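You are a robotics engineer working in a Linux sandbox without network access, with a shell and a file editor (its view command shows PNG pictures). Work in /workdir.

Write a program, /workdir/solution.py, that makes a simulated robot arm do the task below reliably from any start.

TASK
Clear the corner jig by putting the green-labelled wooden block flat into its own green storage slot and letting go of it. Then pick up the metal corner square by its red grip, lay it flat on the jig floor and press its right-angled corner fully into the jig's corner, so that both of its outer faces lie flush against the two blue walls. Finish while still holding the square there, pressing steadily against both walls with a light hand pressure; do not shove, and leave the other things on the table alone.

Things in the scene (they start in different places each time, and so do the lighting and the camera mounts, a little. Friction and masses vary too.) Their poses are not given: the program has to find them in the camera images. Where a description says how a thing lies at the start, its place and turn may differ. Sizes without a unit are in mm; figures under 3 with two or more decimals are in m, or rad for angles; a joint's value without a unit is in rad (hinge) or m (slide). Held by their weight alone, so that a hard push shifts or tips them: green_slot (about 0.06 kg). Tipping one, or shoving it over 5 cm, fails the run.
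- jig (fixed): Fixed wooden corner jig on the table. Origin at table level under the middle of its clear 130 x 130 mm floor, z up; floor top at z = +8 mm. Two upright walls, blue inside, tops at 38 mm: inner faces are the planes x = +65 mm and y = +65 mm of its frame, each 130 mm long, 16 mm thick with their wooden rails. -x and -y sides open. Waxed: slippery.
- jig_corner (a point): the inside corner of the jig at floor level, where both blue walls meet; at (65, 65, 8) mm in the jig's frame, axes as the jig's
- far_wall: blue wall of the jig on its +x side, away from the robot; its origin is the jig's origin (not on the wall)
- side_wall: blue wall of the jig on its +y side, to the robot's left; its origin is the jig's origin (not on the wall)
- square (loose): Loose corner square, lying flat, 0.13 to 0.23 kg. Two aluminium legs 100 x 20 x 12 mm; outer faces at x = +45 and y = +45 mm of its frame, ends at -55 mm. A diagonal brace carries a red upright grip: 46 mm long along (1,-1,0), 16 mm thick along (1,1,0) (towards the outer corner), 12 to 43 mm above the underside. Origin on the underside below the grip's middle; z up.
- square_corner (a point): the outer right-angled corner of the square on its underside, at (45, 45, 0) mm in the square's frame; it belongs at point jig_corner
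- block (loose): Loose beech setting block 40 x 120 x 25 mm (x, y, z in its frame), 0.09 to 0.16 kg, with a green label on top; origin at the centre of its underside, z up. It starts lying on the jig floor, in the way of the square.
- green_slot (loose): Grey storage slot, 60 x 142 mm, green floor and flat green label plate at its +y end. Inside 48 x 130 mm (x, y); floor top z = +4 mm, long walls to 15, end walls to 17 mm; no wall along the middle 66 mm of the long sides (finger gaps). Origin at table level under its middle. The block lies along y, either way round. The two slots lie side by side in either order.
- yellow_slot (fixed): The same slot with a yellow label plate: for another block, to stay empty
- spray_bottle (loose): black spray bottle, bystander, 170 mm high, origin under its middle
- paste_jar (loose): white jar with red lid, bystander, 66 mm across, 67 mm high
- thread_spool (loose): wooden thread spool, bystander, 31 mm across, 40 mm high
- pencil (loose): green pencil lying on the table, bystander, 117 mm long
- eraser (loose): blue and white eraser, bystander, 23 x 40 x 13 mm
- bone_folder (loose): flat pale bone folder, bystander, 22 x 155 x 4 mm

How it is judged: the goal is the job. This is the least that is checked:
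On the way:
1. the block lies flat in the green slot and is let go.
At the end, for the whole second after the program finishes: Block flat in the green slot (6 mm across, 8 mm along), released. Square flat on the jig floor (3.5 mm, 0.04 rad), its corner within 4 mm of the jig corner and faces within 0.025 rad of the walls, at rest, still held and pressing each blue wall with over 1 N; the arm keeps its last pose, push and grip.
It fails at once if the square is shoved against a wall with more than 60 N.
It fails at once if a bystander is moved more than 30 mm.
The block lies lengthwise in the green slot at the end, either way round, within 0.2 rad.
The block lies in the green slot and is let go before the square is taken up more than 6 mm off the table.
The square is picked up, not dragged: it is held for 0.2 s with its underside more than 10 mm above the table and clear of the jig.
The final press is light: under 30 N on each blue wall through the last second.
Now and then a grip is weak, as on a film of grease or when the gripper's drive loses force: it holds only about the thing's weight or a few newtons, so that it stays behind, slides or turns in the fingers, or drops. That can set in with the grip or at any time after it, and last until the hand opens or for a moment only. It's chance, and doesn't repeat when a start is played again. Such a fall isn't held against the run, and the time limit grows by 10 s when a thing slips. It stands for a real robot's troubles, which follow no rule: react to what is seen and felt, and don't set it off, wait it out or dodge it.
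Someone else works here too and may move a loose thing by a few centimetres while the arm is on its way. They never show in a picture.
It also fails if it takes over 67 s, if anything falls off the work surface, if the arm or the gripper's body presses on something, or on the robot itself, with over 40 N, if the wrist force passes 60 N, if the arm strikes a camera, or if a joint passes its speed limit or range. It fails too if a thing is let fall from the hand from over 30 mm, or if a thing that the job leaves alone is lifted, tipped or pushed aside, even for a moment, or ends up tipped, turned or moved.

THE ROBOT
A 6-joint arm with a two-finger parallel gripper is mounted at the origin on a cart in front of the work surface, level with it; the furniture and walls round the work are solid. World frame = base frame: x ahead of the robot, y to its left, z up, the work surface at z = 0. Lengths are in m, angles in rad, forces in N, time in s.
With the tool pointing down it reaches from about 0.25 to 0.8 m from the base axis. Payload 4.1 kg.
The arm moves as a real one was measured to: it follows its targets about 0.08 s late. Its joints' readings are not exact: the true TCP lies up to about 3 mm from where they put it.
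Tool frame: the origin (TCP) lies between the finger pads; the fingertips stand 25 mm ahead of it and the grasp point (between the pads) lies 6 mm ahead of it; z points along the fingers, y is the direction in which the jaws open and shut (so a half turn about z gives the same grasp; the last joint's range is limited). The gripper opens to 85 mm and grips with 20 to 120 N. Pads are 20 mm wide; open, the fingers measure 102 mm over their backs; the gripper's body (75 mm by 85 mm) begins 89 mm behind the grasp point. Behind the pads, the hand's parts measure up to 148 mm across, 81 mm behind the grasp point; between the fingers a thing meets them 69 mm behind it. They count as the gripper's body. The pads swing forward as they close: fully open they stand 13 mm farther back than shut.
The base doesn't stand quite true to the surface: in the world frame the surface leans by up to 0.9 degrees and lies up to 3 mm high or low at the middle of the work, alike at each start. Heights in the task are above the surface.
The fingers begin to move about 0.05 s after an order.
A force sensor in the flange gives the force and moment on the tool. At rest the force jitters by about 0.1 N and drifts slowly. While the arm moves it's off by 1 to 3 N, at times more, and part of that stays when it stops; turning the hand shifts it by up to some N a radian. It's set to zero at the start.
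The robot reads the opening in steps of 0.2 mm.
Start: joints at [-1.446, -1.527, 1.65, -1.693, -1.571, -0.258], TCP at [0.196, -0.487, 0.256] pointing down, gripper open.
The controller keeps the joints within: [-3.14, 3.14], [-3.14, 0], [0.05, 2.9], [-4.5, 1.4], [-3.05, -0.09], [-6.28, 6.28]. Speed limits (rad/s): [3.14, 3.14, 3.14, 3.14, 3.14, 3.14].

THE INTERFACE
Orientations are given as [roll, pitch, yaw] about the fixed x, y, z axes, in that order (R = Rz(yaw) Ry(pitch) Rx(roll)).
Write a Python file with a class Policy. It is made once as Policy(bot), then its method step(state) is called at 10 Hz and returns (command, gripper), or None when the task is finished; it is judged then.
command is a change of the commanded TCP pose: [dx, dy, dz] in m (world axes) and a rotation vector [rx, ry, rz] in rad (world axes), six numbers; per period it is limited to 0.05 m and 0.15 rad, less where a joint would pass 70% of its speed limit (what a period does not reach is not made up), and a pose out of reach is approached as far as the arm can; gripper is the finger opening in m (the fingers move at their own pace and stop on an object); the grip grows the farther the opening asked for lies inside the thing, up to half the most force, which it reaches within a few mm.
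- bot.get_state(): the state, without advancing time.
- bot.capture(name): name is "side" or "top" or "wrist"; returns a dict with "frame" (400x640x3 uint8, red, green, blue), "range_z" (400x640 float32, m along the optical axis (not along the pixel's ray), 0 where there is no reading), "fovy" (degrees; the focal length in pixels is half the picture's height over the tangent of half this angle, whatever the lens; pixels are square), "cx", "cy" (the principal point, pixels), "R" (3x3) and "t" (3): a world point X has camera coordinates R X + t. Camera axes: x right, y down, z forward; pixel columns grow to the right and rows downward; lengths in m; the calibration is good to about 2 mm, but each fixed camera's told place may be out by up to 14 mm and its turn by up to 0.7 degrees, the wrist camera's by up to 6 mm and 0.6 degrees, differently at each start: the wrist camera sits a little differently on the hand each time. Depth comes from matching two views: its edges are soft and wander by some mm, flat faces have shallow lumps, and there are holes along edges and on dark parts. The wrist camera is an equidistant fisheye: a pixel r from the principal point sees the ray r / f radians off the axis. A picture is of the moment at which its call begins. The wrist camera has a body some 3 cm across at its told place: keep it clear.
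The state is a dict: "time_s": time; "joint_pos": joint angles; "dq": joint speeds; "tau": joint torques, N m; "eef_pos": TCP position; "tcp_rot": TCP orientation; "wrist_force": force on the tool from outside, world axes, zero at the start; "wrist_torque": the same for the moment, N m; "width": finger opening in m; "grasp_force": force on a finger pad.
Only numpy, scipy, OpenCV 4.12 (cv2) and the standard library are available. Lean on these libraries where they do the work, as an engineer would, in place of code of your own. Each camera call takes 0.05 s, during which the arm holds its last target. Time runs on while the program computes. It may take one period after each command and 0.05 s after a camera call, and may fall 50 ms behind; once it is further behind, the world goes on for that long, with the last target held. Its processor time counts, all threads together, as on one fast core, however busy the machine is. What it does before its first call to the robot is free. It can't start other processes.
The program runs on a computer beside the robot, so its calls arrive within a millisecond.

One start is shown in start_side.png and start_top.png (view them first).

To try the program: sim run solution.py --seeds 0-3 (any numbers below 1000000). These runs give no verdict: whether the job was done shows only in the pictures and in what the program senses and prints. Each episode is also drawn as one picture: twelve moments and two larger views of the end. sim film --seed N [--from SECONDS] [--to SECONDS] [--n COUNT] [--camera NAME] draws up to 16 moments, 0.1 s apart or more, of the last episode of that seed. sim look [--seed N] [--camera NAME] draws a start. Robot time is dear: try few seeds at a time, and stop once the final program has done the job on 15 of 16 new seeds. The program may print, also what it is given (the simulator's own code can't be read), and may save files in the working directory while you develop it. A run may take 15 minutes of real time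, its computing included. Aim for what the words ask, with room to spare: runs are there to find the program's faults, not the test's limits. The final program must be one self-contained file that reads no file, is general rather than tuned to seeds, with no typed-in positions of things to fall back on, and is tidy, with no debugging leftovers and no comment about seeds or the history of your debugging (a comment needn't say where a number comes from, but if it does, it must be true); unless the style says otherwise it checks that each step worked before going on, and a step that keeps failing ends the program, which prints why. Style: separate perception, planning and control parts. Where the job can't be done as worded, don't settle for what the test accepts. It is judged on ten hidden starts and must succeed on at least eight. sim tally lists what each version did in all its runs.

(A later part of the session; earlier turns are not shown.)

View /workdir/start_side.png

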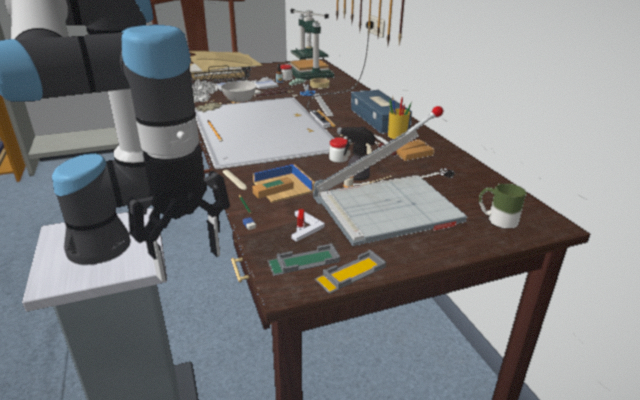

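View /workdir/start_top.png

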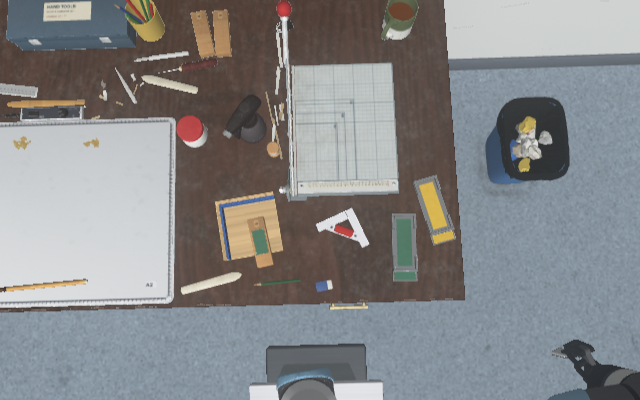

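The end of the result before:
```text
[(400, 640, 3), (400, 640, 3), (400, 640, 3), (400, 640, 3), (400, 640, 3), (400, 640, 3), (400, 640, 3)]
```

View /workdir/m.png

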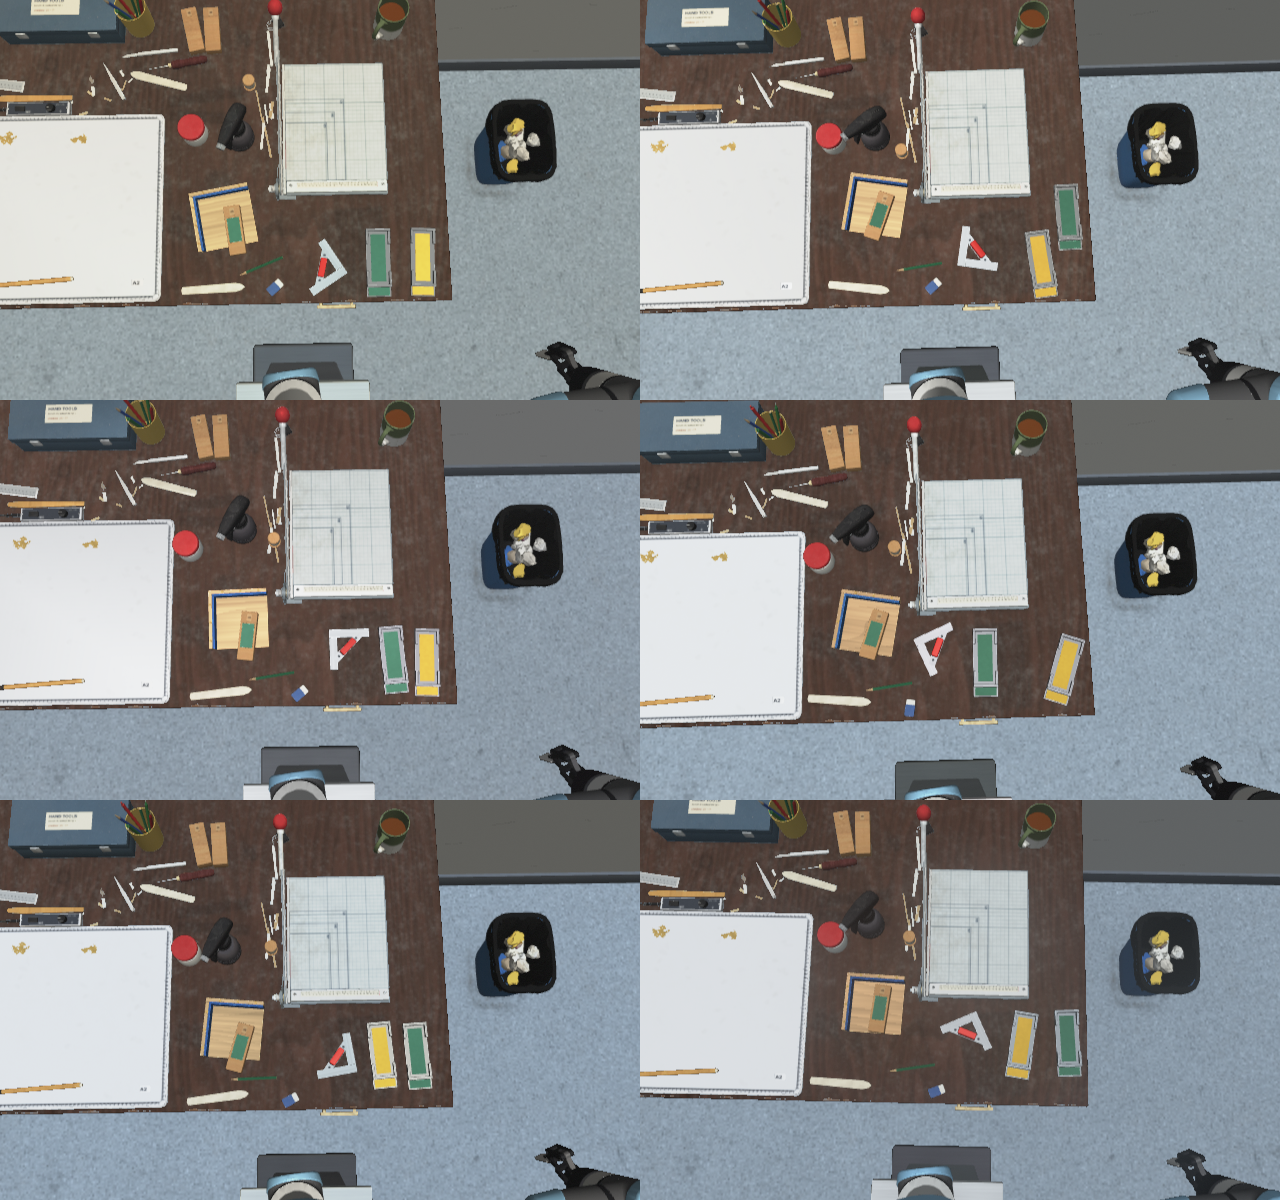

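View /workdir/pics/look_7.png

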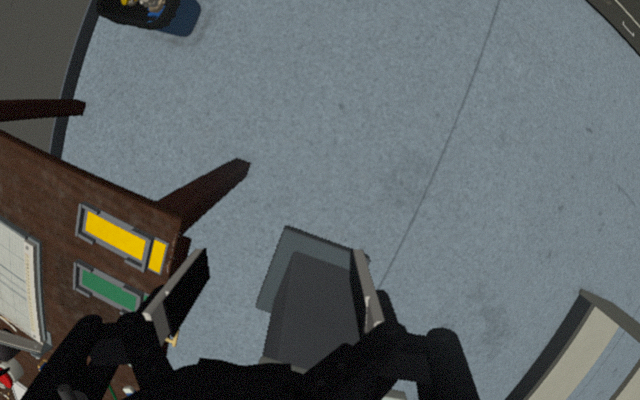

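```bash
cd /workdir; mkdir -p d; cat > p0.py <<'E'
import numpy as np,pickle,time
class Policy:
    def __init__(s,bot): s.bot=bot
    def step(s,st):
        print(st)
        d={n:s.bot.capture(n) for n in('top','side','wrist')}
        d['st']=st
        for n in('top','side','wrist'):
            c=d[n];print(n,{k:v for k,v in c.items() if k not in('frame','range_z')},-c['R'].T@c['t'])
        pickle.dump(d,open('/workdir/d/p0.pkl','wb'))
        return None
E
sim run p0.py --seeds 0
```

```text
seed 0: ran (1.45 s)
  peaks (forces smoothed over 0.04 s; joint_speed as a share of its limit): {'wrist_N': 0.01, 'joint_speed': 0.0}
  printed:
    {'time_s': 0.0, 'joint_pos': array([-1.44612 , -1.527108,  1.649628, -1.693188, -1.5708  , -0.258144]), 'dq': array([-4.33873359e-05, -8.98919485e-05, -1.00488757e-03, -4.09308441e-04,
           -9.59314212e-04, -5.48501869e-05]), 'tau': array([-3.34539372e-01, -2.41183076e+01, -2.30181522e+01, -2.59606093e+00,
           -2.02193783e-02,  2.01496625e-02]), 'eef_pos': array([ 0.19607908, -0.48698359,  0.25614787]), 'tcp_rot': array([-3.14156344e+00,  1.25012465e-04, -1.18797600e+00]), 'wrist_force': array([0., 0., 0.]), 'wrist_torque': array([-3.62051174e-05, -5.09417568e-04,  3.08151985e-04]), 'grasp_force': 0.0, 'width': 0.085455}
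    top {'fovy': 40.794781043203336, 'cx': 307.53182543969336, 'cy': 203.00247906925586, 'R': array([[-0.00306548, -0.99991469, -0.01269729],
           [-0.98399219,  0.00527867, -0.1781334 ],
           [ 0.17818523,  0.01194797, -0.98392442]]), 't': array([0.00509623, 0.60599727, 1.24988718])} [ 0.37360077 -0.01303667  1.33780758]
    side {'fovy': 45.652960467274156, 'cx': 321.8096621552649, 'cy': 196.25315451564796, 'R': array([[ 0.93154814, -0.36253292, -0.02807019],
           [-0.19567877, -0.43474522, -0.87903721],
           [ 0.30647655,  0.82435822, -0.4759261 ]]), 't': array([-0.55009628,  0.13893362,  1.16700473])} [ 0.18196795 -1.10105722  0.66209452]
    wrist {'fovy': 62.52000355609639, 'cx': 319.0026971258622, 'cy': 205.444461474764, 'R': array([[-9.27337627e-01, -3.74225742e-01, -1.39165894e-04],
           [-3.59810920e-01,  8.91515118e-01,  2.75203374e-01],
           [-1.02864118e-01,  2.55256517e-01, -9.61386022e-01]]), 't': array([-0.0221922 ,  0.46895344,  0.57103068])} [ 0.20689348 -0.57214327  0.41992026]
1 run
```

```bash
cd /workdir; cat > v0.py <<'E'
import numpy as np,pickle,cv2
d=pickle.load(open('d/p0.pkl','rb'))
c=d['top'];f=200/np.tan(np.radians(c['fovy'])/2)
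v,u=np.mgrid[:400,:640];z=c['range_z']
P=(np.stack([(u-c['cx'])/f*z,(v-c['cy'])/f*z,z],-1)-c['t'])@c['R']
h=cv2.applyColorMap(np.clip((P[...,2]+.02)/.12*255,0,255).astype('u1'),cv2.COLORMAP_TURBO);h[z==0]=0
cv2.imwrite('m.png',cv2.resize(np.vstack([c['frame'][:330,120:500,::-1],h[:330,120:500]]),None,fx=2.5,fy=2.5,interpolation=cv2.INTER_NEAREST))
for n,(a,b) in dict(block=(260,242),jig=(235,240),sq=(344,231),slot=(404,245),ys=(434,205),g=(340,150),gc=(390,188),h0=(288,190),h1=(288,150),h2=(287,100),h3=(285,50),ball=(284,9),spray=(243,112),jar=(190,130),edge=(400,296),t=(200,220),t2=(440,280),t3=(420,100)).items(): print(n,P[b,a].round(3))
E
python3 v0.py
```

View /workdir/m.png

```text
block [0.516 0.121 0.012]
jig [0.519 0.179 0.037]
sq [ 0.545 -0.088 -0.003]
slot [ 0.508 -0.236  0.005]
ys [ 0.608 -0.314  0.005]
g [ 0.745 -0.079  0.031]
gc [ 0.648 -0.202  0.028]
h0 [0.643 0.051 0.034]
h1 [0.749 0.052 0.02 ]
h2 [0.881 0.055 0.023]
h3 [1.026 0.062 0.009]
ball [1.133 0.064 0.029]
spray [ 0.86   0.172 -0.004]
jar [0.806 0.305 0.014]
edge [ 0.383 -0.221  0.011]
t [0.573 0.273 0.007]
t2 [ 0.422 -0.321  0.001]
t3 [ 0.889 -0.292 -0.003]
```

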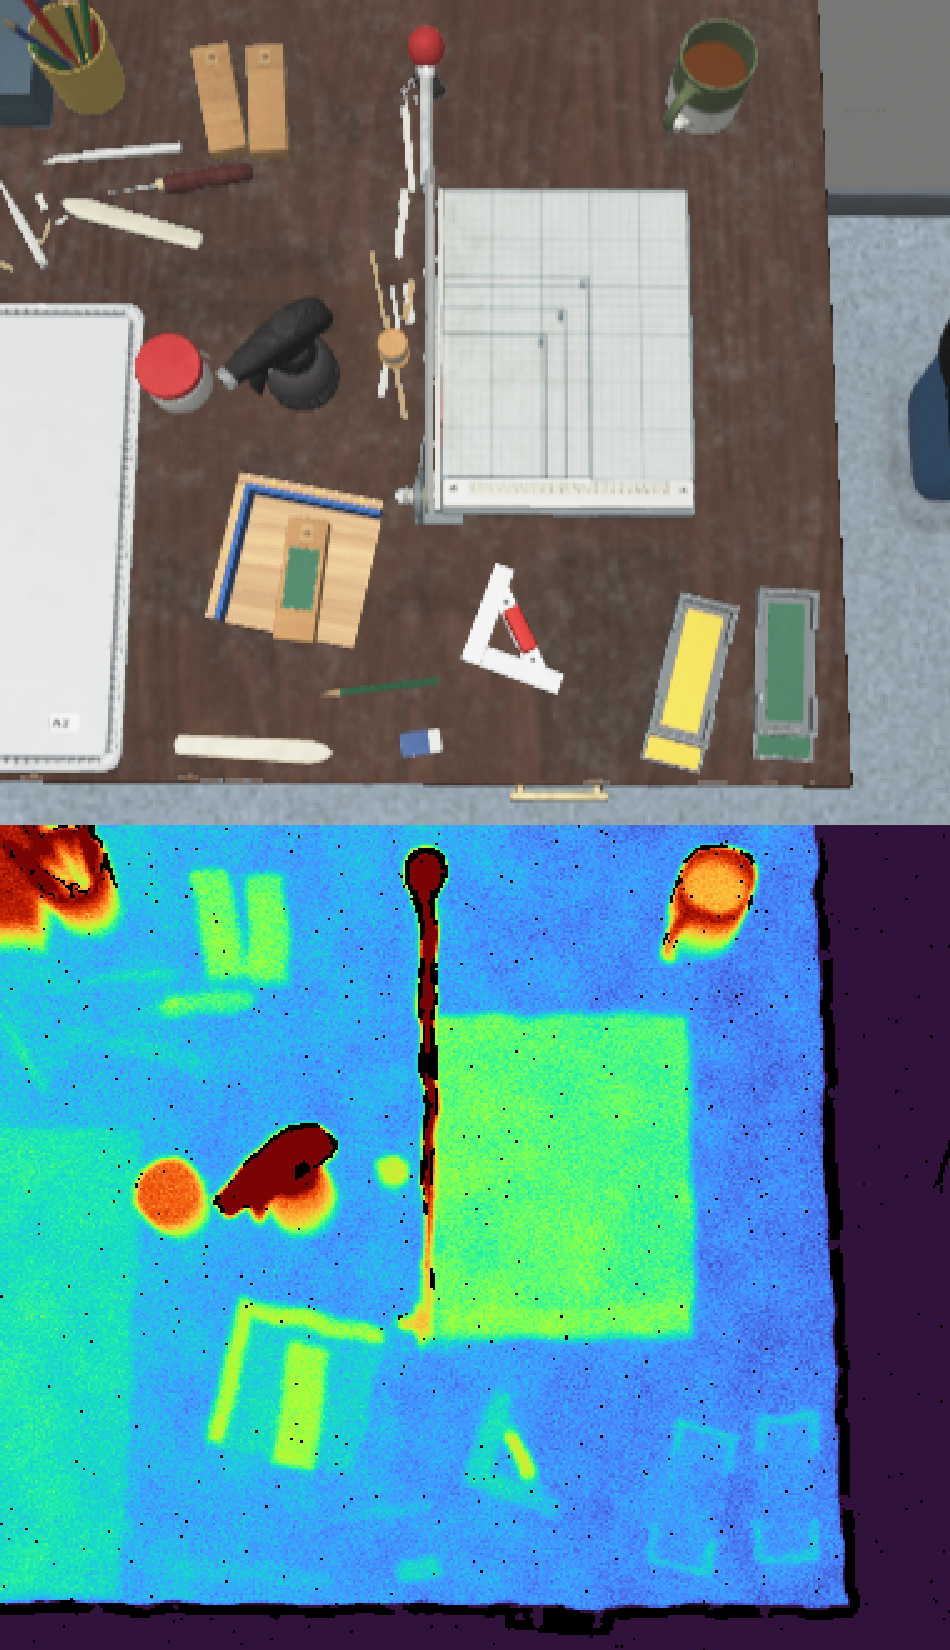

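```bash
cd /workdir; cat > p1.py <<'E'
import numpy as np,pickle,time
from scipy.spatial.transform import Rotation as Ro
class Policy:
    def __init__(s,bot): s.bot=bot; s.g=s.run(); s.caps=[]; s.log=[]; s.w=.085
    def step(s,st):
        s.st=st
        s.log.append(dict(st))
        return next(s.g,None)
    def mv(s,p,yaw,v=.3):
        p=np.array(p);p0=s.p.copy();y0=s.yaw
        n=int(np.ceil(max(np.linalg.norm(p-p0)/v*1.5,abs(yaw-y0)/1.3*1.5,.3)*10))
        for i in range(1,n+1):
            a=i/n;a=a*a*(3-2*a);q=p0+a*(p-p0);y=y0+a*(yaw-y0)
            d=np.r_[q-s.p,0,0,y-s.yaw];s.p=q;s.yaw=y
            yield d,s.w
        for i in range(4): yield np.zeros(6),s.w
    def cap(s):
        st=s.bot.get_state();c=s.bot.capture('wrist');c['st']=st;s.caps.append(c)
        print(round(st['time_s'],2),(st['eef_pos']-s.p).round(4),st['tcp_rot'].round(4),round(s.yaw,4),st['wrist_force'].round(1),st['joint_pos'].round(2))
    def run(s):
        s.p=s.st['eef_pos'].copy();s.yaw=s.st['tcp_rot'][2]
        for p,y in [((.46,-.3,.14),0),((.49,-.07,.12),0),((.50,.13,.13),0),((.50,.13,.07),0),((.52,.13,.12),-1.57),((.53,.13,.13),-3.14),((.53,.13,.07),-3.14),((.51,-.07,.08),-3.14),((.49,-.32,.07),-3.14)]:
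            yield from s.mv(p,y);s.cap()
        s.w=0
        for i in range(10):
            yield np.zeros(6),s.w
            print(s.st['width'],s.st['grasp_force'])
        s.cap()
        pickle.dump((s.caps,s.log),open('/workdir/d/p1.pkl','wb'))
E
sim run p1.py --seeds 0; cat > v1.py <<'E'
import numpy as np,pickle,cv2
caps,log=pickle.load(open('d/p1.pkl','rb'))
def pts(c):
    f=200/np.tan(np.radians(c['fovy'])/2)
    v,u=np.mgrid[:400,:640];x=(u-c['cx'])/f;y=(v-c['cy'])/f;r=np.hypot(x,y)+1e-9;k=np.tan(r)/r;z=c['range_z']
    return (np.stack([x*k*z,y*k*z,z],-1)-c['t'])@c['R']
o=[]
for c in caps:
    P=pts(c);h=cv2.applyColorMap(np.clip((P[...,2]+.01)/.06*255,0,255).astype('u1'),cv2.COLORMAP_TURBO);h[c['range_z']==0]=0
    o.append(np.hstack([c['frame'][...,::-1],h]))
cv2.imwrite('m.png',np.vstack(o[:5]));cv2.imwrite('m2.png',np.vstack(o[5:]))
E
python3 v1.py
```

View /workdir/m.png

View /workdir/m2.png

```text
seed 0: ran (17.5 s)
  peaks (forces smoothed over 0.04 s; joint_speed as a share of its limit): {'wrist_N': 1.63, 'joint_speed': 0.39}
  printed:
    2.2 [ 0. -0. -0.] [-3.1415e+00  1.0000e-04 -0.0000e+00] 0.0 [-7.6 -3.  -0.3] [-0.82 -1.4   1.81 -1.99 -1.57 -0.82]
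    3.85 [ 0. -0.  0.] [-3.1416e+00  1.0000e-04  0.0000e+00] 0.0 [-7.7 -3.2 -0.2] [-0.42 -1.5   1.99 -2.06 -1.57 -0.42]
    5.4 [ 0. -0.  0.] [-3.1416e+00  1.0000e-04 -0.0000e+00] 0.0 [-7.5 -3.4 -0.2] [-0.01 -1.46  1.91 -2.02 -1.57 -0.01]
    6.25 [ 0. -0. -0.] [-3.1415e+00  1.0000e-04 -0.0000e+00] 0.0 [-7.4 -2.9  0.1] [-0.01 -1.38  2.   -2.19 -1.57 -0.01]
    8.6 [ 0. -0.  0.] [-3.1416e+00  1.0000e-04 -1.5700e+00] -1.57 [ 2. -1. -0.] [-0.01 -1.41  1.88 -2.04 -1.57  1.56]
    10.95 [ 0.  0. -0.] [-3.1416e+00  1.0000e-04 -3.1400e+00] -3.14 [  4.3 -10.6  -0.1] [-0.01 -1.39  1.84 -2.01 -1.57  3.13]
    11.8 [ 0. -0. -0.] [-3.1416e+00  1.0000e-04 -3.1400e+00] -3.14 [  4.8 -10.4   0.4] [-0.01 -1.32  1.92 -2.17 -1.57  3.13]
    13.35 [ 0. -0.  0.] [-3.1416e+00  1.0000e-04 -3.1400e+00] -3.14 [  4.8 -10.3   0.2] [-0.4  -1.4   1.99 -2.16 -1.57  2.74]
    15.1 [ 0. -0.  0.] [-3.1416e+00  1.0000e-04 -3.1400e+00] -3.14 [  4.9 -10.1  -0. ] [-0.81 -1.24  1.81 -2.14 -1.57  2.33]
    0.079125 0.0
    0.064144 0.0
    0.049163 0.0
    0.034182000000000004 0.0
    0.01899 0.0
    0.004009 0.0
    0.0 0.0
    0.0 0.0
    0.0 0.0
    0.0 0.0
    16.15 [ 0. -0.  0.] [-3.1416e+00  1.0000e-04 -3.1400e+00] -3.14 [  4.6 -10.4  -0.1] [-0.81 -1.24  1.81 -2.14 -1.57  2.33]
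seed 0 drawn, picture: /workdir/pics/film_2_0.png
1 run
```

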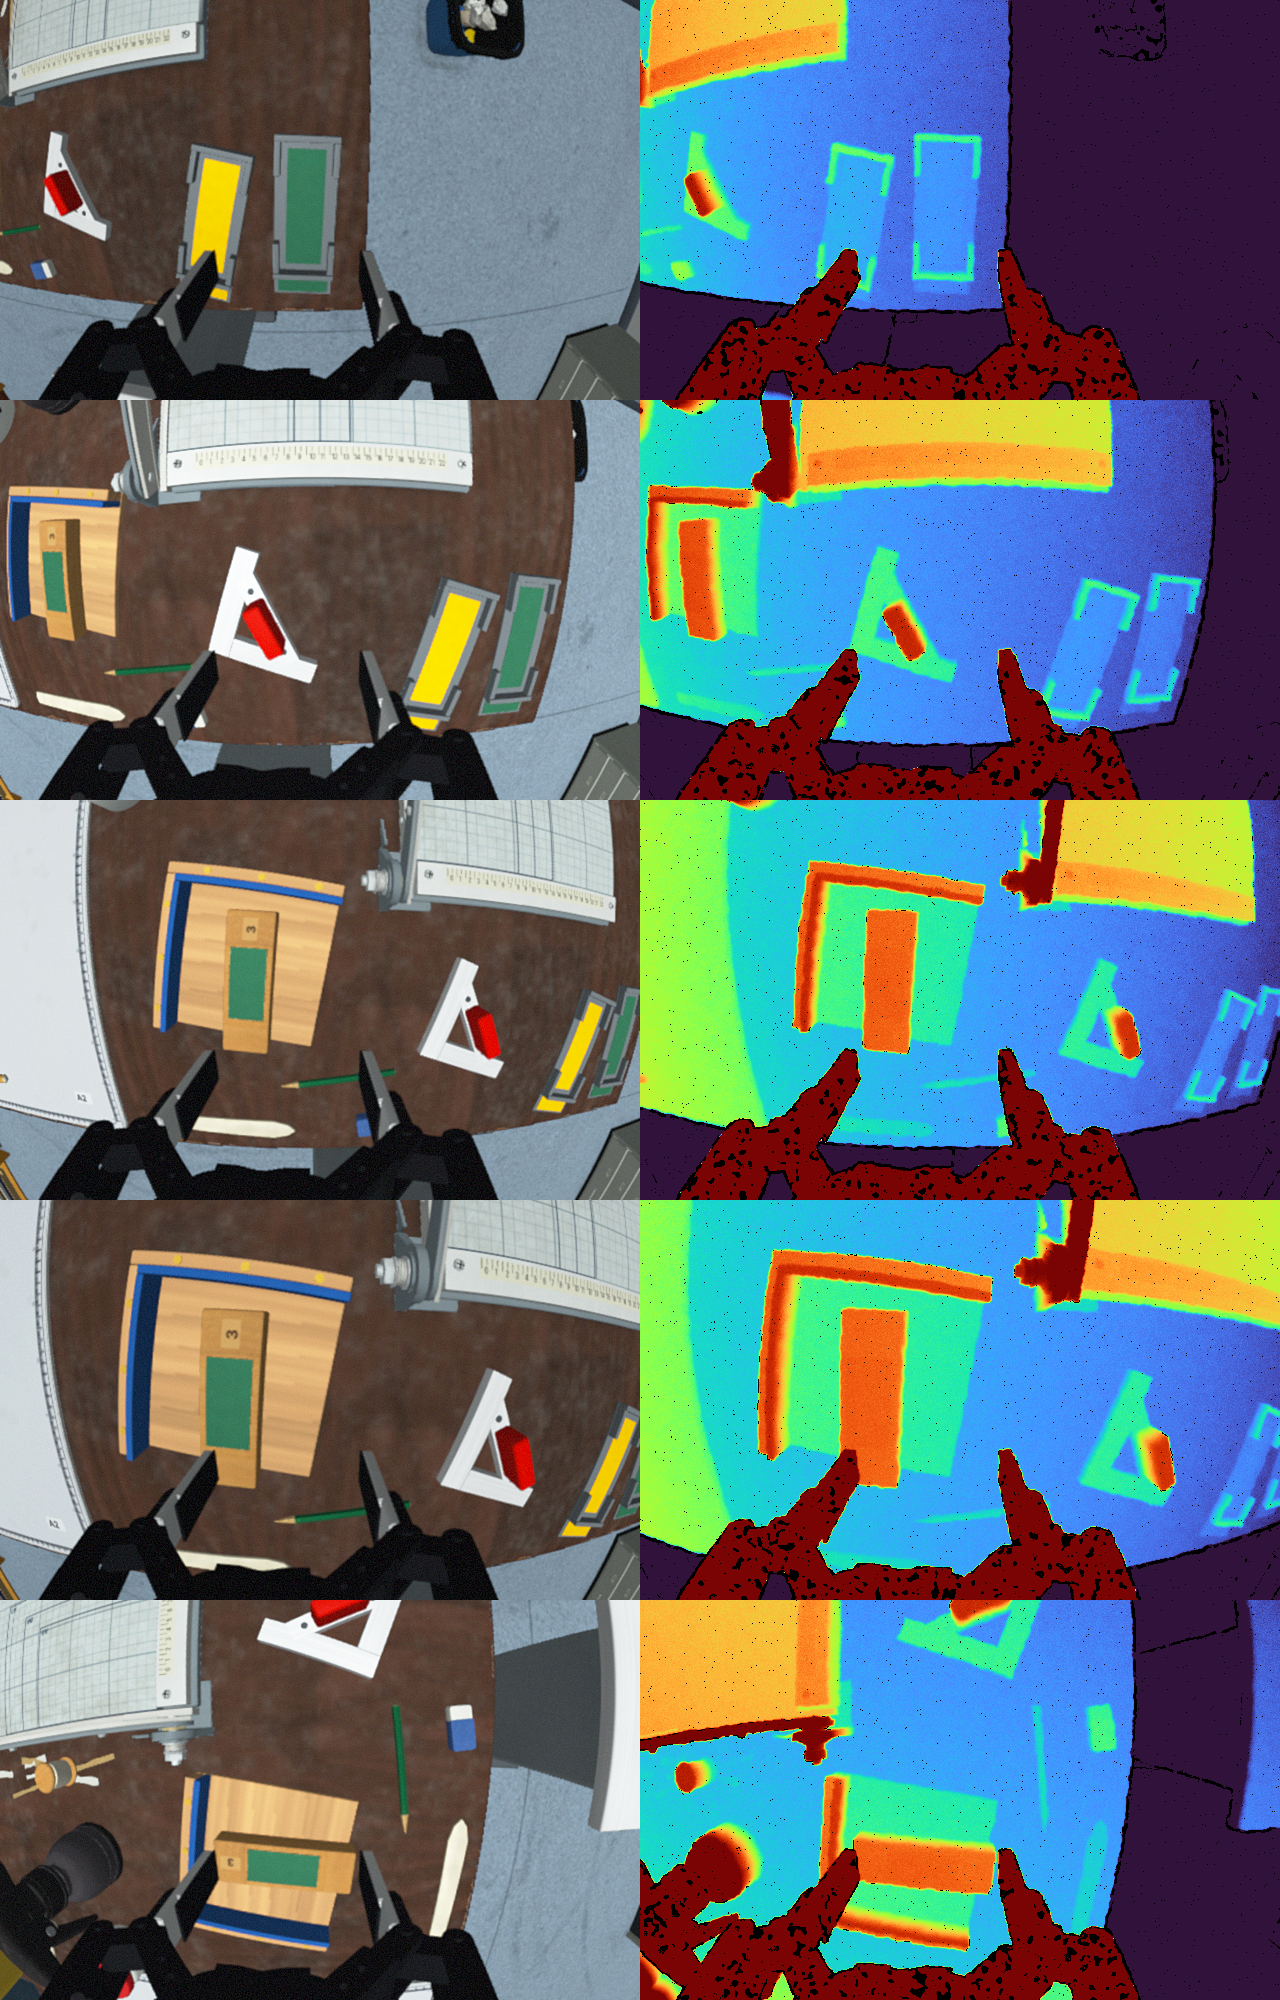

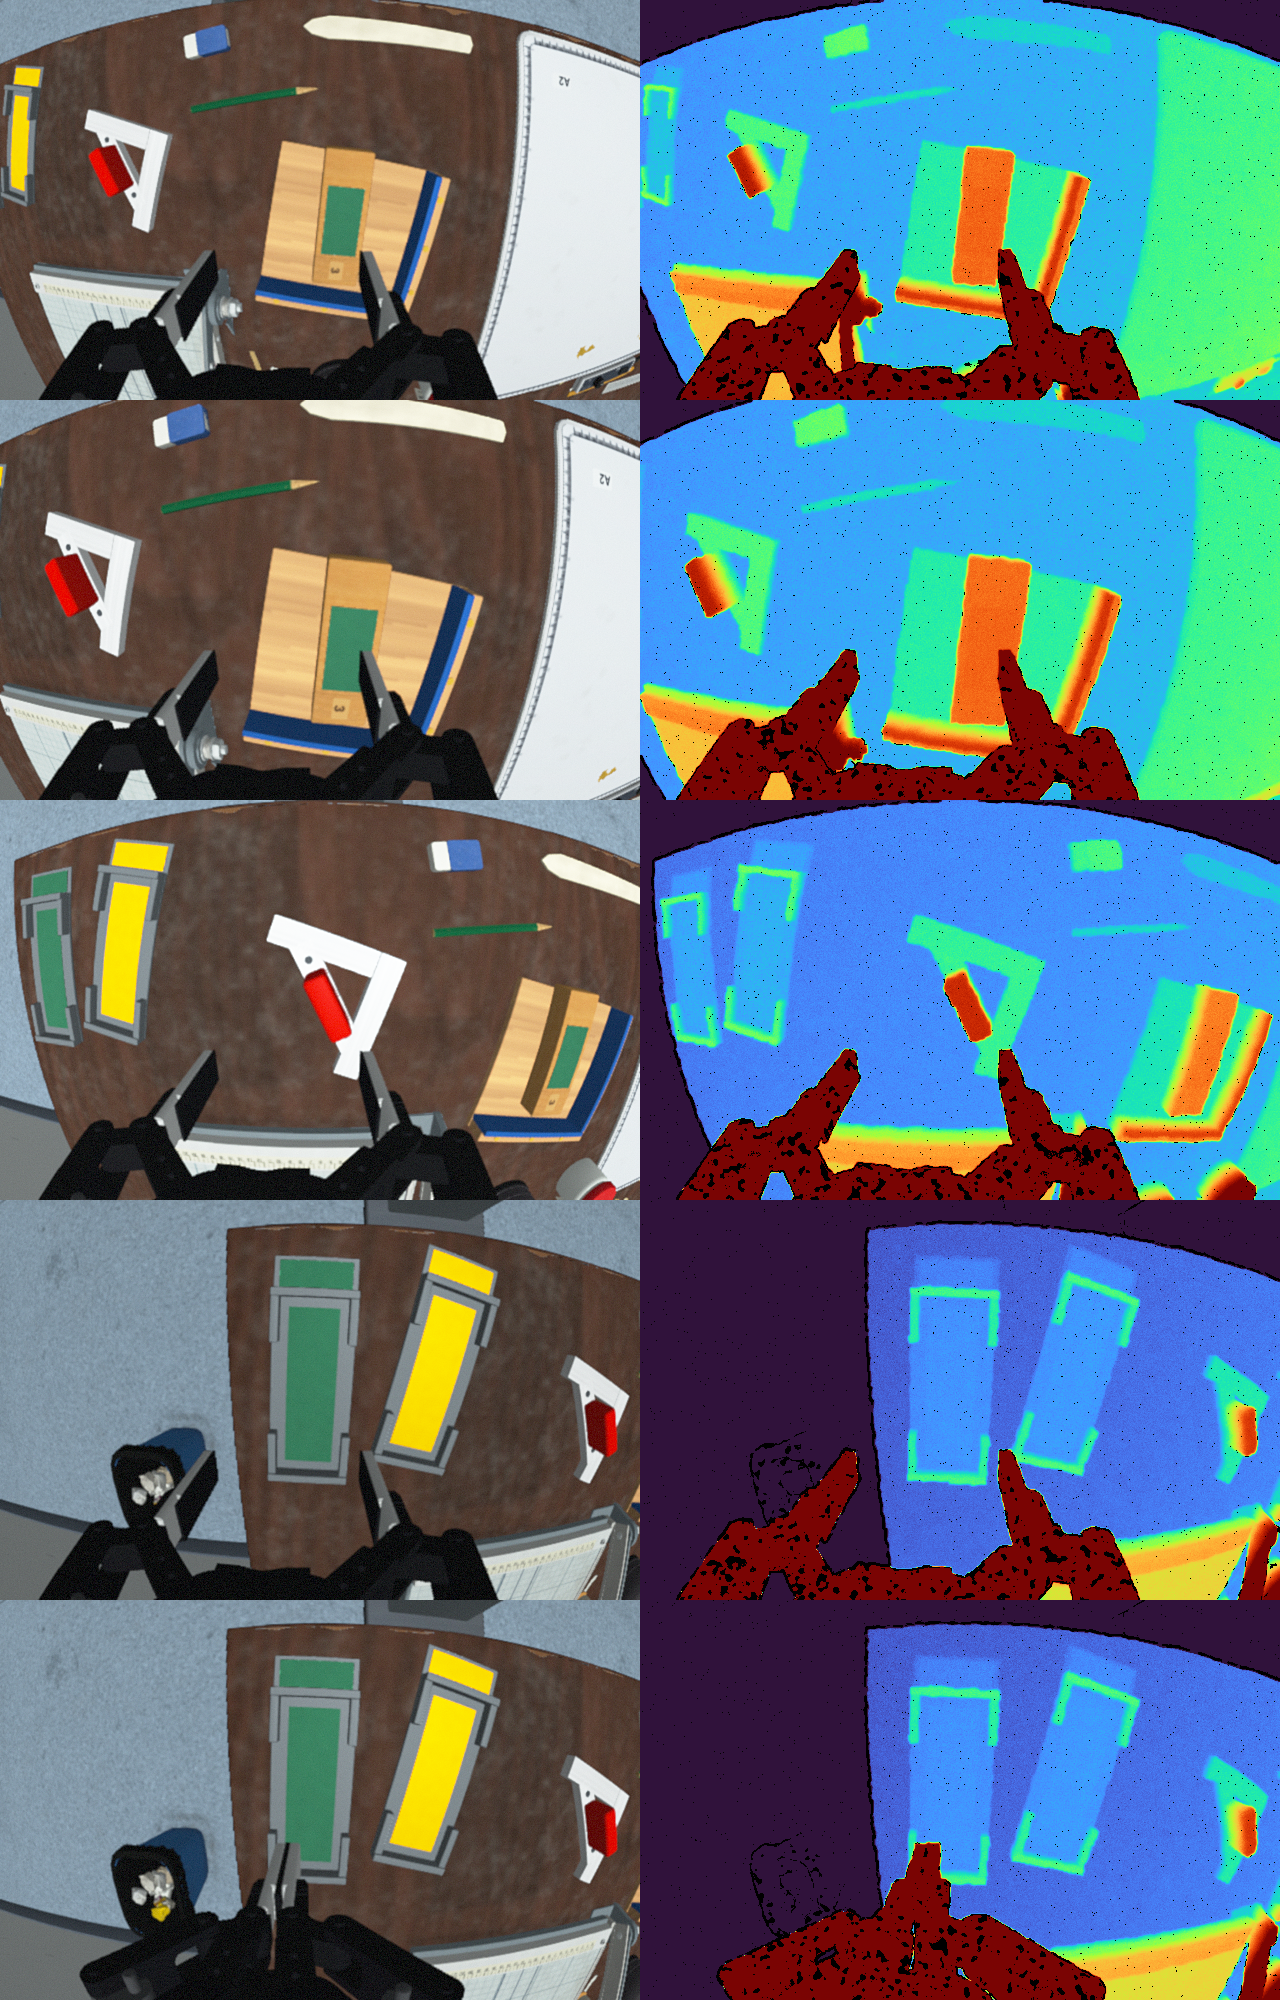

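```bash
cd /workdir; cat > v2.py <<'E'
from v1 import *
def plane(P,c):
    m=(c['range_z']>0)&(abs(P[...,2])<.015)&(P[...,0]>.39)&(P[...,0]<.8)&(P[...,1]<.3)&(P[...,1]>-.4)
    Q=P[m];A=np.c_[Q[:,0]-.5,Q[:,1],np.ones(len(Q))];w=np.ones(len(Q),bool)
    for t in(.006,.004,.003,.002,.002,.002):
        k=np.linalg.lstsq(A[w],Q[w,2],rcond=None)[0];r=Q[:,2]-A@k;w=abs(r)<t
    return k,r[w].std()
def proj(c,X):
    f=200/np.tan(np.radians(c['fovy'])/2);q=X@c['R'].T+c['t'];r=np.hypot(q[...,0],q[...,1]);th=np.arctan2(r,q[...,2])
    return (c['cx']+f*th*q[...,0]/r).astype('f4'),(c['cy']+f*th*q[...,1]/r).astype('f4')
def ortho(c,k,cx,cy,h,half=.1,res=.0004):
    a=np.arange(half,-half,-res);x,y=np.meshgrid(cx+a,cy+a,indexing='ij')
    X=np.stack([x,y,k[0]*(x-.5)+k[1]*y+k[2]+h],-1)
    return cv2.remap(c['frame'][...,::-1],*proj(c,X),cv2.INTER_CUBIC)
ks=[]
o=[]
for c in caps:
    P=pts(c);k,s=plane(P,c);ks.append(k);print(k.round(4),round(s,5))
    r=P[...,2]-(k[0]*(P[...,0]-.5)+k[1]*P[...,1]+k[2]);r=cv2.blur(r,(5,5))
    o.append(cv2.applyColorMap(np.clip((r+.003)/.006*255,0,255).astype('u1'),cv2.COLORMAP_TURBO))
cv2.imwrite('m2.png',np.vstack([np.hstack([o[1],o[2]]),np.hstack([o[5],o[7]])]))
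T=[(3,.54,.14,.033),(6,.54,.14,.033),(2,.55,.15,.038),(1,.51,-.06,.012),(7,.51,-.06,.012),(7,.51,-.06,.043),(0,.49,-.32,.004),(8,.49,-.32,.004),(8,.49,-.32,.017)]
o=[ortho(caps[i],ks[i],x,y,h) for i,x,y,h in T]
cv2.imwrite('m.png',np.vstack([np.hstack(o[i:i+3]) for i in(0,3,6)]))
E
python3 v2.py
```

View /workdir/m.png

View /workdir/m2.png

```text
[0.0012 0.0248 0.0048] 0.00074
[0.0009 0.024  0.0025] 0.00072
[0.0008 0.0231 0.0006] 0.00072
[0.0007 0.023  0.0006] 0.00068
[0.0106 0.0154 0.0014] 0.00071
[0.0029 0.0057 0.0028] 0.00071
[0.0029 0.0057 0.0028] 0.00068
[0.0032 0.0067 0.0012] 0.00068
[ 0.0014  0.0064 -0.0007] 0.00069
[ 0.0012  0.0054 -0.0008] 0.00073
```

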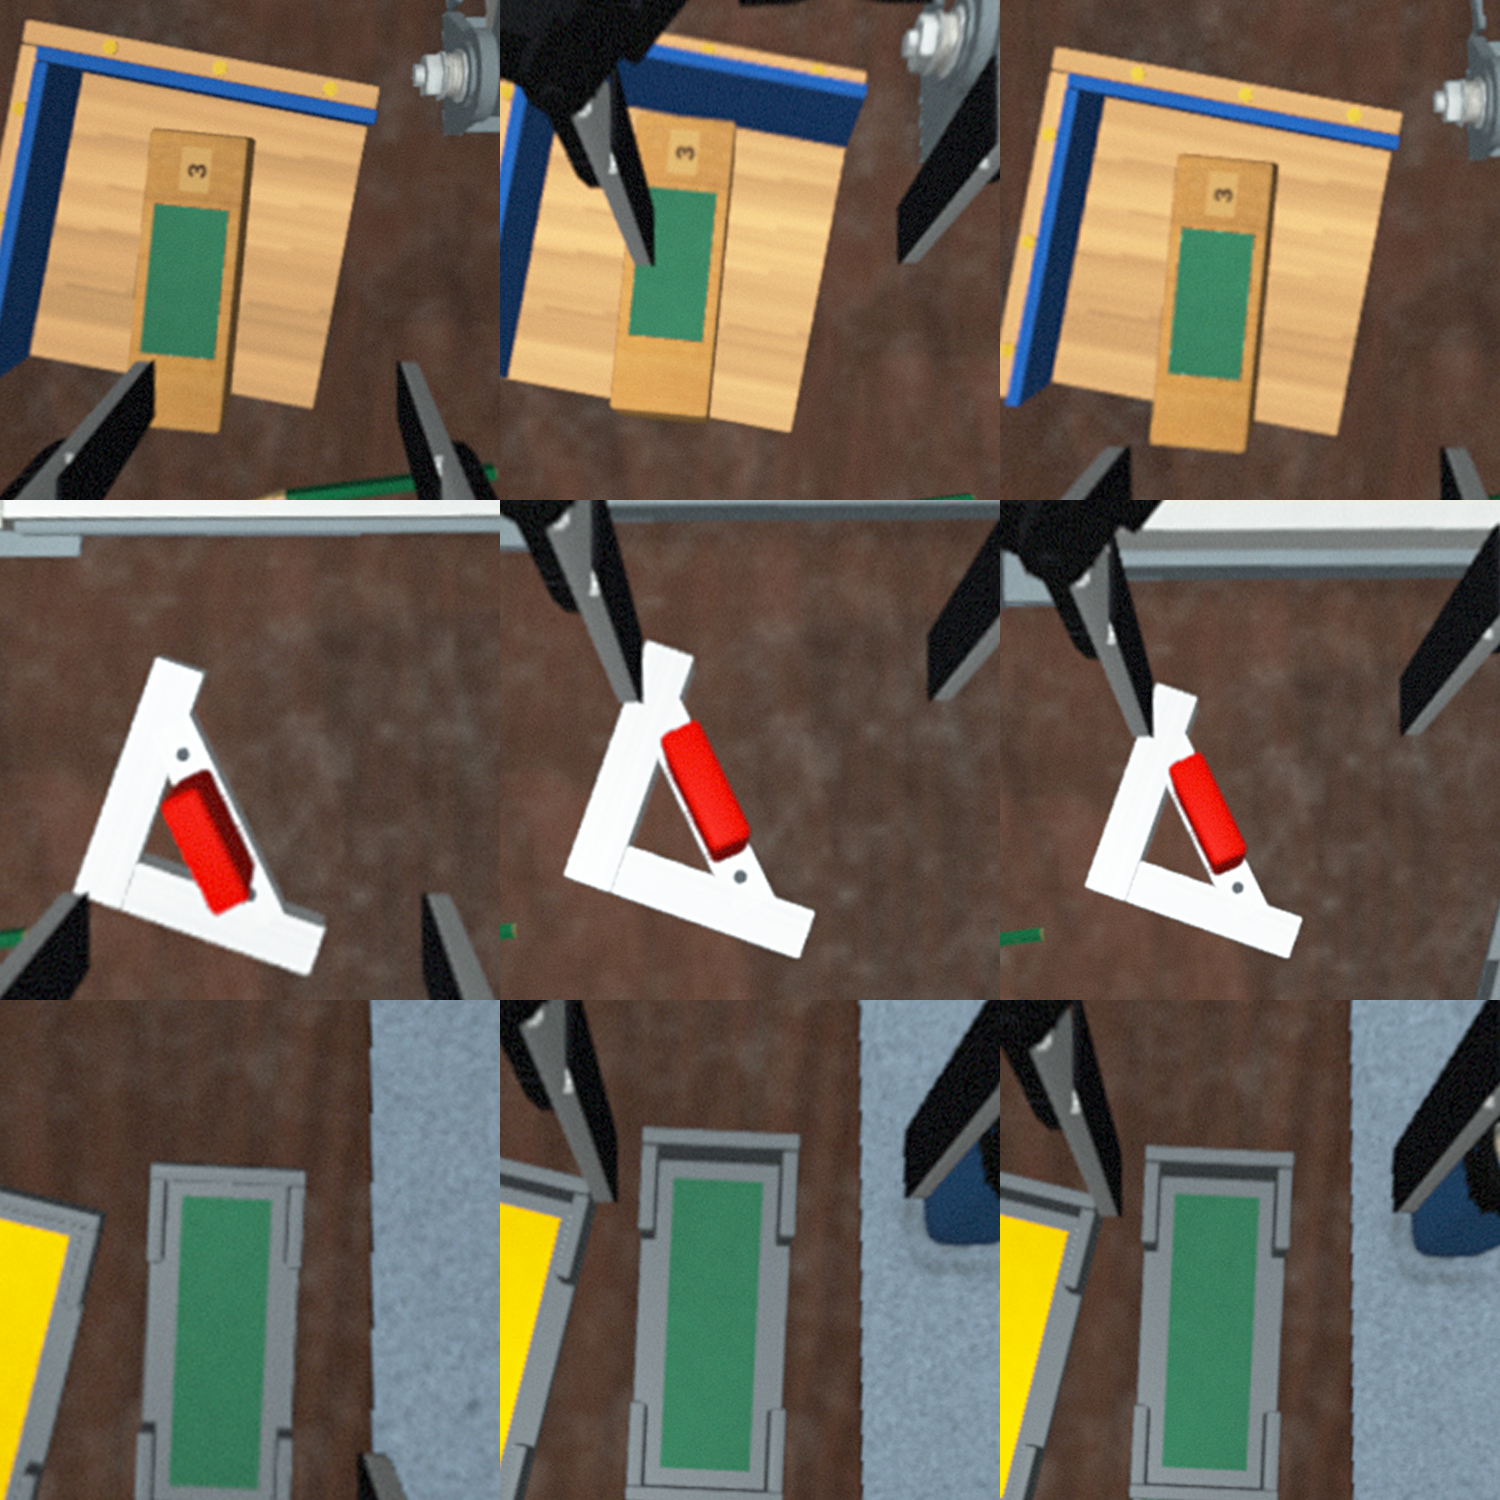

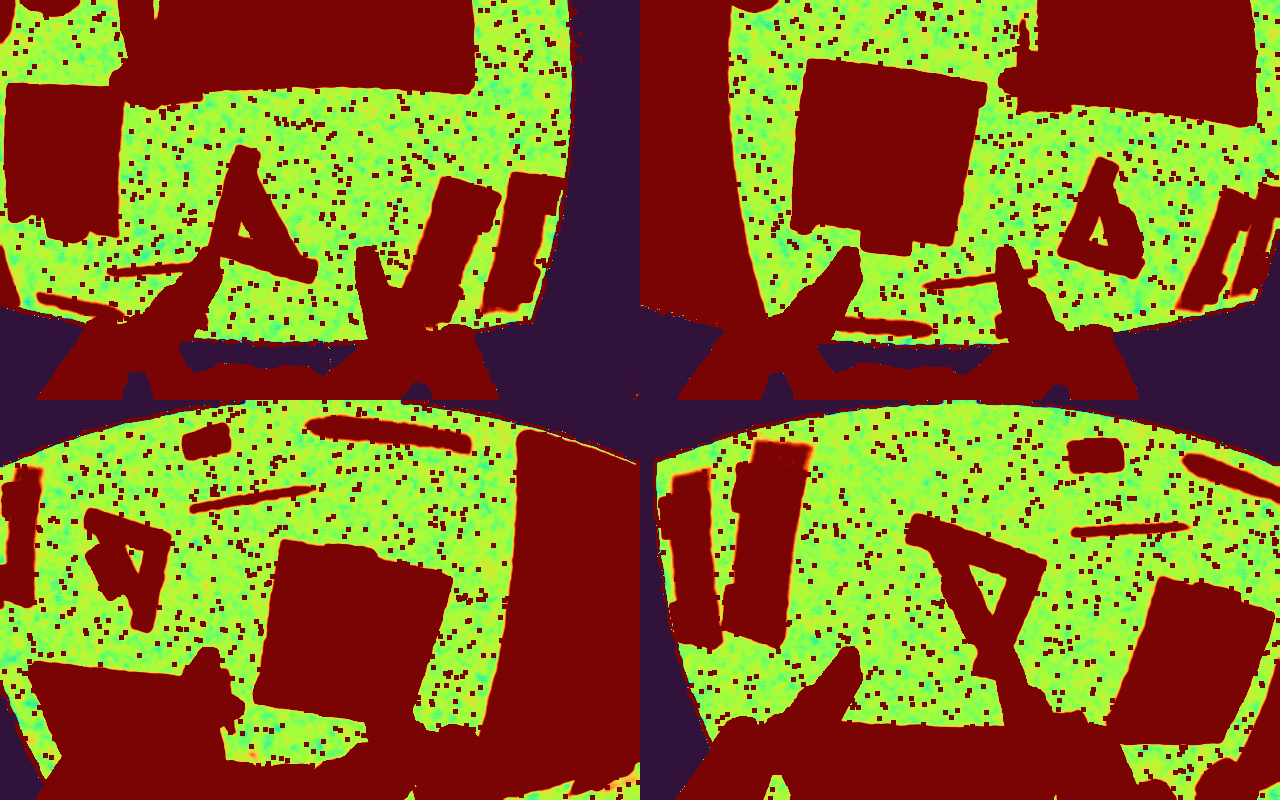

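```bash
cd /workdir; cat > v3.py <<'E'
from v2 import *
from scipy.spatial.transform import Rotation as Ro
o=[]
for i in (0,2,5,9):
    c=caps[i];st=c['st'];R=Ro.from_euler('xyz',st['tcp_rot']).as_matrix()
    print('cam in tool',(R.T@(-c['R'].T@c['t']-st['eef_pos'])).round(5),Ro.from_matrix(R.T@c['R'].T).as_rotvec().round(5))
    Q=(pts(c)-st['eef_pos'])@R;m=(c['range_z']>0)&(Q[...,2]<.04)&(Q[...,2]>-.08)&(abs(Q[...,0])<.05)
    q=Q[m];col=c['frame'][m][:,::-1]
    im=np.full((400,900,3),(200,255,200),'u1')
    im[np.clip(((q[:,2]+.08)*3000).astype(int),0,399),np.clip((q[:,1]*3000+300).astype(int),0,599)]=col
    im[np.clip(((q[:,2]+.08)*3000).astype(int),0,399),np.clip((q[:,0]*3000+750).astype(int),0,899)]=col
    for z in(0,.012,.025): im[int((z+.08)*3000),::4]=(0,0,255)
    im[::4,[300,750,300-128,300+128,783]]=(0,0,255)
    o.append(im);print(np.percentile(q[:,2],[99,99.5,99.9]))
cv2.imwrite('m.png',np.vstack([np.hstack(o[:2]),np.hstack(o[2:])]))
# sizes
def onplane(c,k,mask,h):
    P=pts({**c,'range_z':np.ones((400,640))})[mask];C=-c['R'].T@c['t'];D=P-C
    n=np.array([-k[0],-k[1],1]);d=k[2]-.5*k[0]+h
    return C+D*((d-C@n)/(D@n))[:,None]
for i in(3,8,0,5):
    c=caps[i];k=ks[i];P=pts(c);H=P[...,2]-(k[0]*(P[...,0]-.5)+k[1]*P[...,1]+k[2]);f=c['frame'].astype(float)
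    g=(f[...,1]-f[...,0])/(f.sum(2)+30)
    n,l,s,_=cv2.connectedComponentsWithStats((g>.09).astype('u1'))
    for j in range(1,n):
        if s[j,4]>300:
            m=l==j;h=np.median(H[m]);r=cv2.minAreaRect((onplane(c,k,m,h)[:,:2]*1000).astype('f4'))
            print(i,s[j,4],round(h,4),np.round(r[0],1),np.round(r[1],1),round(r[2],1),np.median(f[m],0))
c=caps[2];k=ks[2];P=pts(c);H=P[...,2]-(k[0]*(P[...,0]-.5)+k[1]*P[...,1]+k[2])
for v in range(62,92): print(v,c['frame'][v,250],round(H[v,250],4),P[v,250,:2].round(4))
for x0 in np.arange(.58,.8,.01):
    m=(c['range_z']>0)&(P[...,0]>x0)&(P[...,0]<x0+.01)&(P[...,1]<.1)&(P[...,1]>-.1)&(H>.045)
    if m.sum()>3: print(round(x0,2),H[m].max().round(3),P[m][:,1].min().round(3),P[m][:,1].max().round(3))
E
python3 v3.py
```

View /workdir/m.png

```text
[0.0012 0.0248 0.0048] 0.00074
[0.0009 0.024  0.0025] 0.00072
[0.0008 0.0231 0.0006] 0.00072
[0.0007 0.023  0.0006] 0.00068
[0.0106 0.0154 0.0014] 0.00071
[0.0029 0.0057 0.0028] 0.00071
[0.0029 0.0057 0.0028] 0.00068
[0.0032 0.0067 0.0012] 0.00068
[ 0.0014  0.0064 -0.0007] 0.00069
[ 0.0012  0.0054 -0.0008] 0.00073
cam in tool [ 0.083    0.02178 -0.16379] [-0.21871 -0.2187   1.55894]
[0.01063121 0.01747148 0.03320446]
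cam in tool [ 0.083    0.02177 -0.16376] [-0.21876 -0.21877  1.5589 ]
[0.00934022 0.0182511  0.03043573]
cam in tool [ 0.08301  0.02177 -0.16378] [-0.21874 -0.21874  1.55897]
[0.01288014 0.01903646 0.03485945]
cam in tool [ 0.083    0.02179 -0.16377] [-0.21876 -0.21875  1.55895]
[0.03712014 0.03845487 0.03961244]
3 6057 0.0361 [541.5 168.9] [135.8 135.8] 79.2 [ 25.  59. 109.]
3 3884 0.0336 [527.7 166.2] [29.1 59. ] 84.5 [ 56. 124.  92.]
3 559 0.0057 [424.9  98.2] [ 8.1 59.8] 7.2 [22. 91. 56.]
8 2027 0.0026 [ 378.4 -300.6] [52.  19.8] 87.2 [ 58. 127.  94.]
8 7584 0.0041 [ 460.2 -304.4] [ 36. 116.] 87.3 [ 58. 127.  94.]
8 1302 -0.6086 [ 763.6 -729. ] [183.5 149. ] 59.3 [27. 55. 83.]
0 1305 -0.6236 [ 822.9 -699.7] [177.4 141.1] 9.3 [26. 53. 82.]
0 4297 0.0044 [ 453.3 -308. ] [ 36.3 115.9] 87.4 [ 55. 122.  90.]
0 538 0.0031 [ 368.2 -304.1] [51.  13.8] 87.4 [ 51. 114.  85.]
5 639 0.0129 [379.3  59.7] [23.9 28.2] 8.7 [ 72. 112. 178.]
5 810 0.0062 [433.2  84.1] [ 6.9 95.6] 7.3 [25. 96. 59.]
5 1820 0.0328 [552.9 235.4] [ 14.1 122.6] 79.3 [24. 49. 83.]
5 2341 0.0335 [534.5 170.7] [29.1 58.7] 84.6 [ 60. 133.  98.]
5 1950 0.0298 [607.  149.8] [112.9  20.9] 79.4 [23. 50. 87.]
62 [90 72 64] -0.0001 [0.6305 0.1686]
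63 [87 67 60] 0.0002 [0.6295 0.1685]
64 [78 62 50] 0.0011 [0.6285 0.1683]
65 [84 66 60] -0.0011 [0.6279 0.1687]
66 [77 61 52] 0.0012 [0.6267 0.1683]
67 [74 52 45] 0.0003 [0.6259 0.1685]
68 [95 73 53] 0.0074 [0.624 0.167]
69 [173 133  90] 0.0234 [0.6208 0.1637]
70 [227 174 120] 0.0317 [0.6188 0.1619]
71 [232 184 125] 0.0312 [0.6181 0.162 ]
72 [232 187 126] 0.032 [0.6172 0.1619]
73 [231 186 127] 0.0322 [0.6163 0.1618]
74 [230 185 126] 0.0317 [0.6156 0.162 ]
75 [226 181 119] 0.0321 [0.6147 0.1619]
76 [228 181 121] 0.0303 [0.6142 0.1622]
77 [228 184 120] 0.0314 [0.6132 0.162 ]
78 [229 184 121] 0.0315 [0.6124 0.162 ]
79 [229 180 116] 0.0307 [0.6117 0.1622]
80 [202 161 109] 0.0321 [0.6107 0.1619]
81 [141 123 141] 0.0344 [0.6097 0.1614]
82 [ 65 102 177] 0.0364 [0.6087 0.161 ]
83 [ 41 104 198] 0.0387 [0.6077 0.1605]
84 [ 40 111 199] 0.0387 [0.6069 0.1605]
85 [ 40 108 195] 0.0373 [0.6063 0.1608]
86 [ 37 107 197] 0.0381 [0.6054 0.1607]
87 [ 32 105 197] 0.0372 [0.6047 0.1608]
88 [ 32  91 164] 0.0326 [0.6043 0.1618]
89 [ 55  66 104] 0.0222 [0.6043 0.164 ]
90 [138 113  92] 0.0122 [0.6043 0.1661]
91 [215 167 115] 0.0097 [0.6036 0.1666]
0.59 0.056 0.04 0.059
0.6 0.059 0.038 0.075
0.61 0.062 0.037 0.072
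0.62 0.066 0.036 0.058
0.63 0.071 0.035 0.048
0.64 0.075 0.031 0.047
0.65 0.079 0.031 0.049
0.66 0.082 0.031 0.048
```

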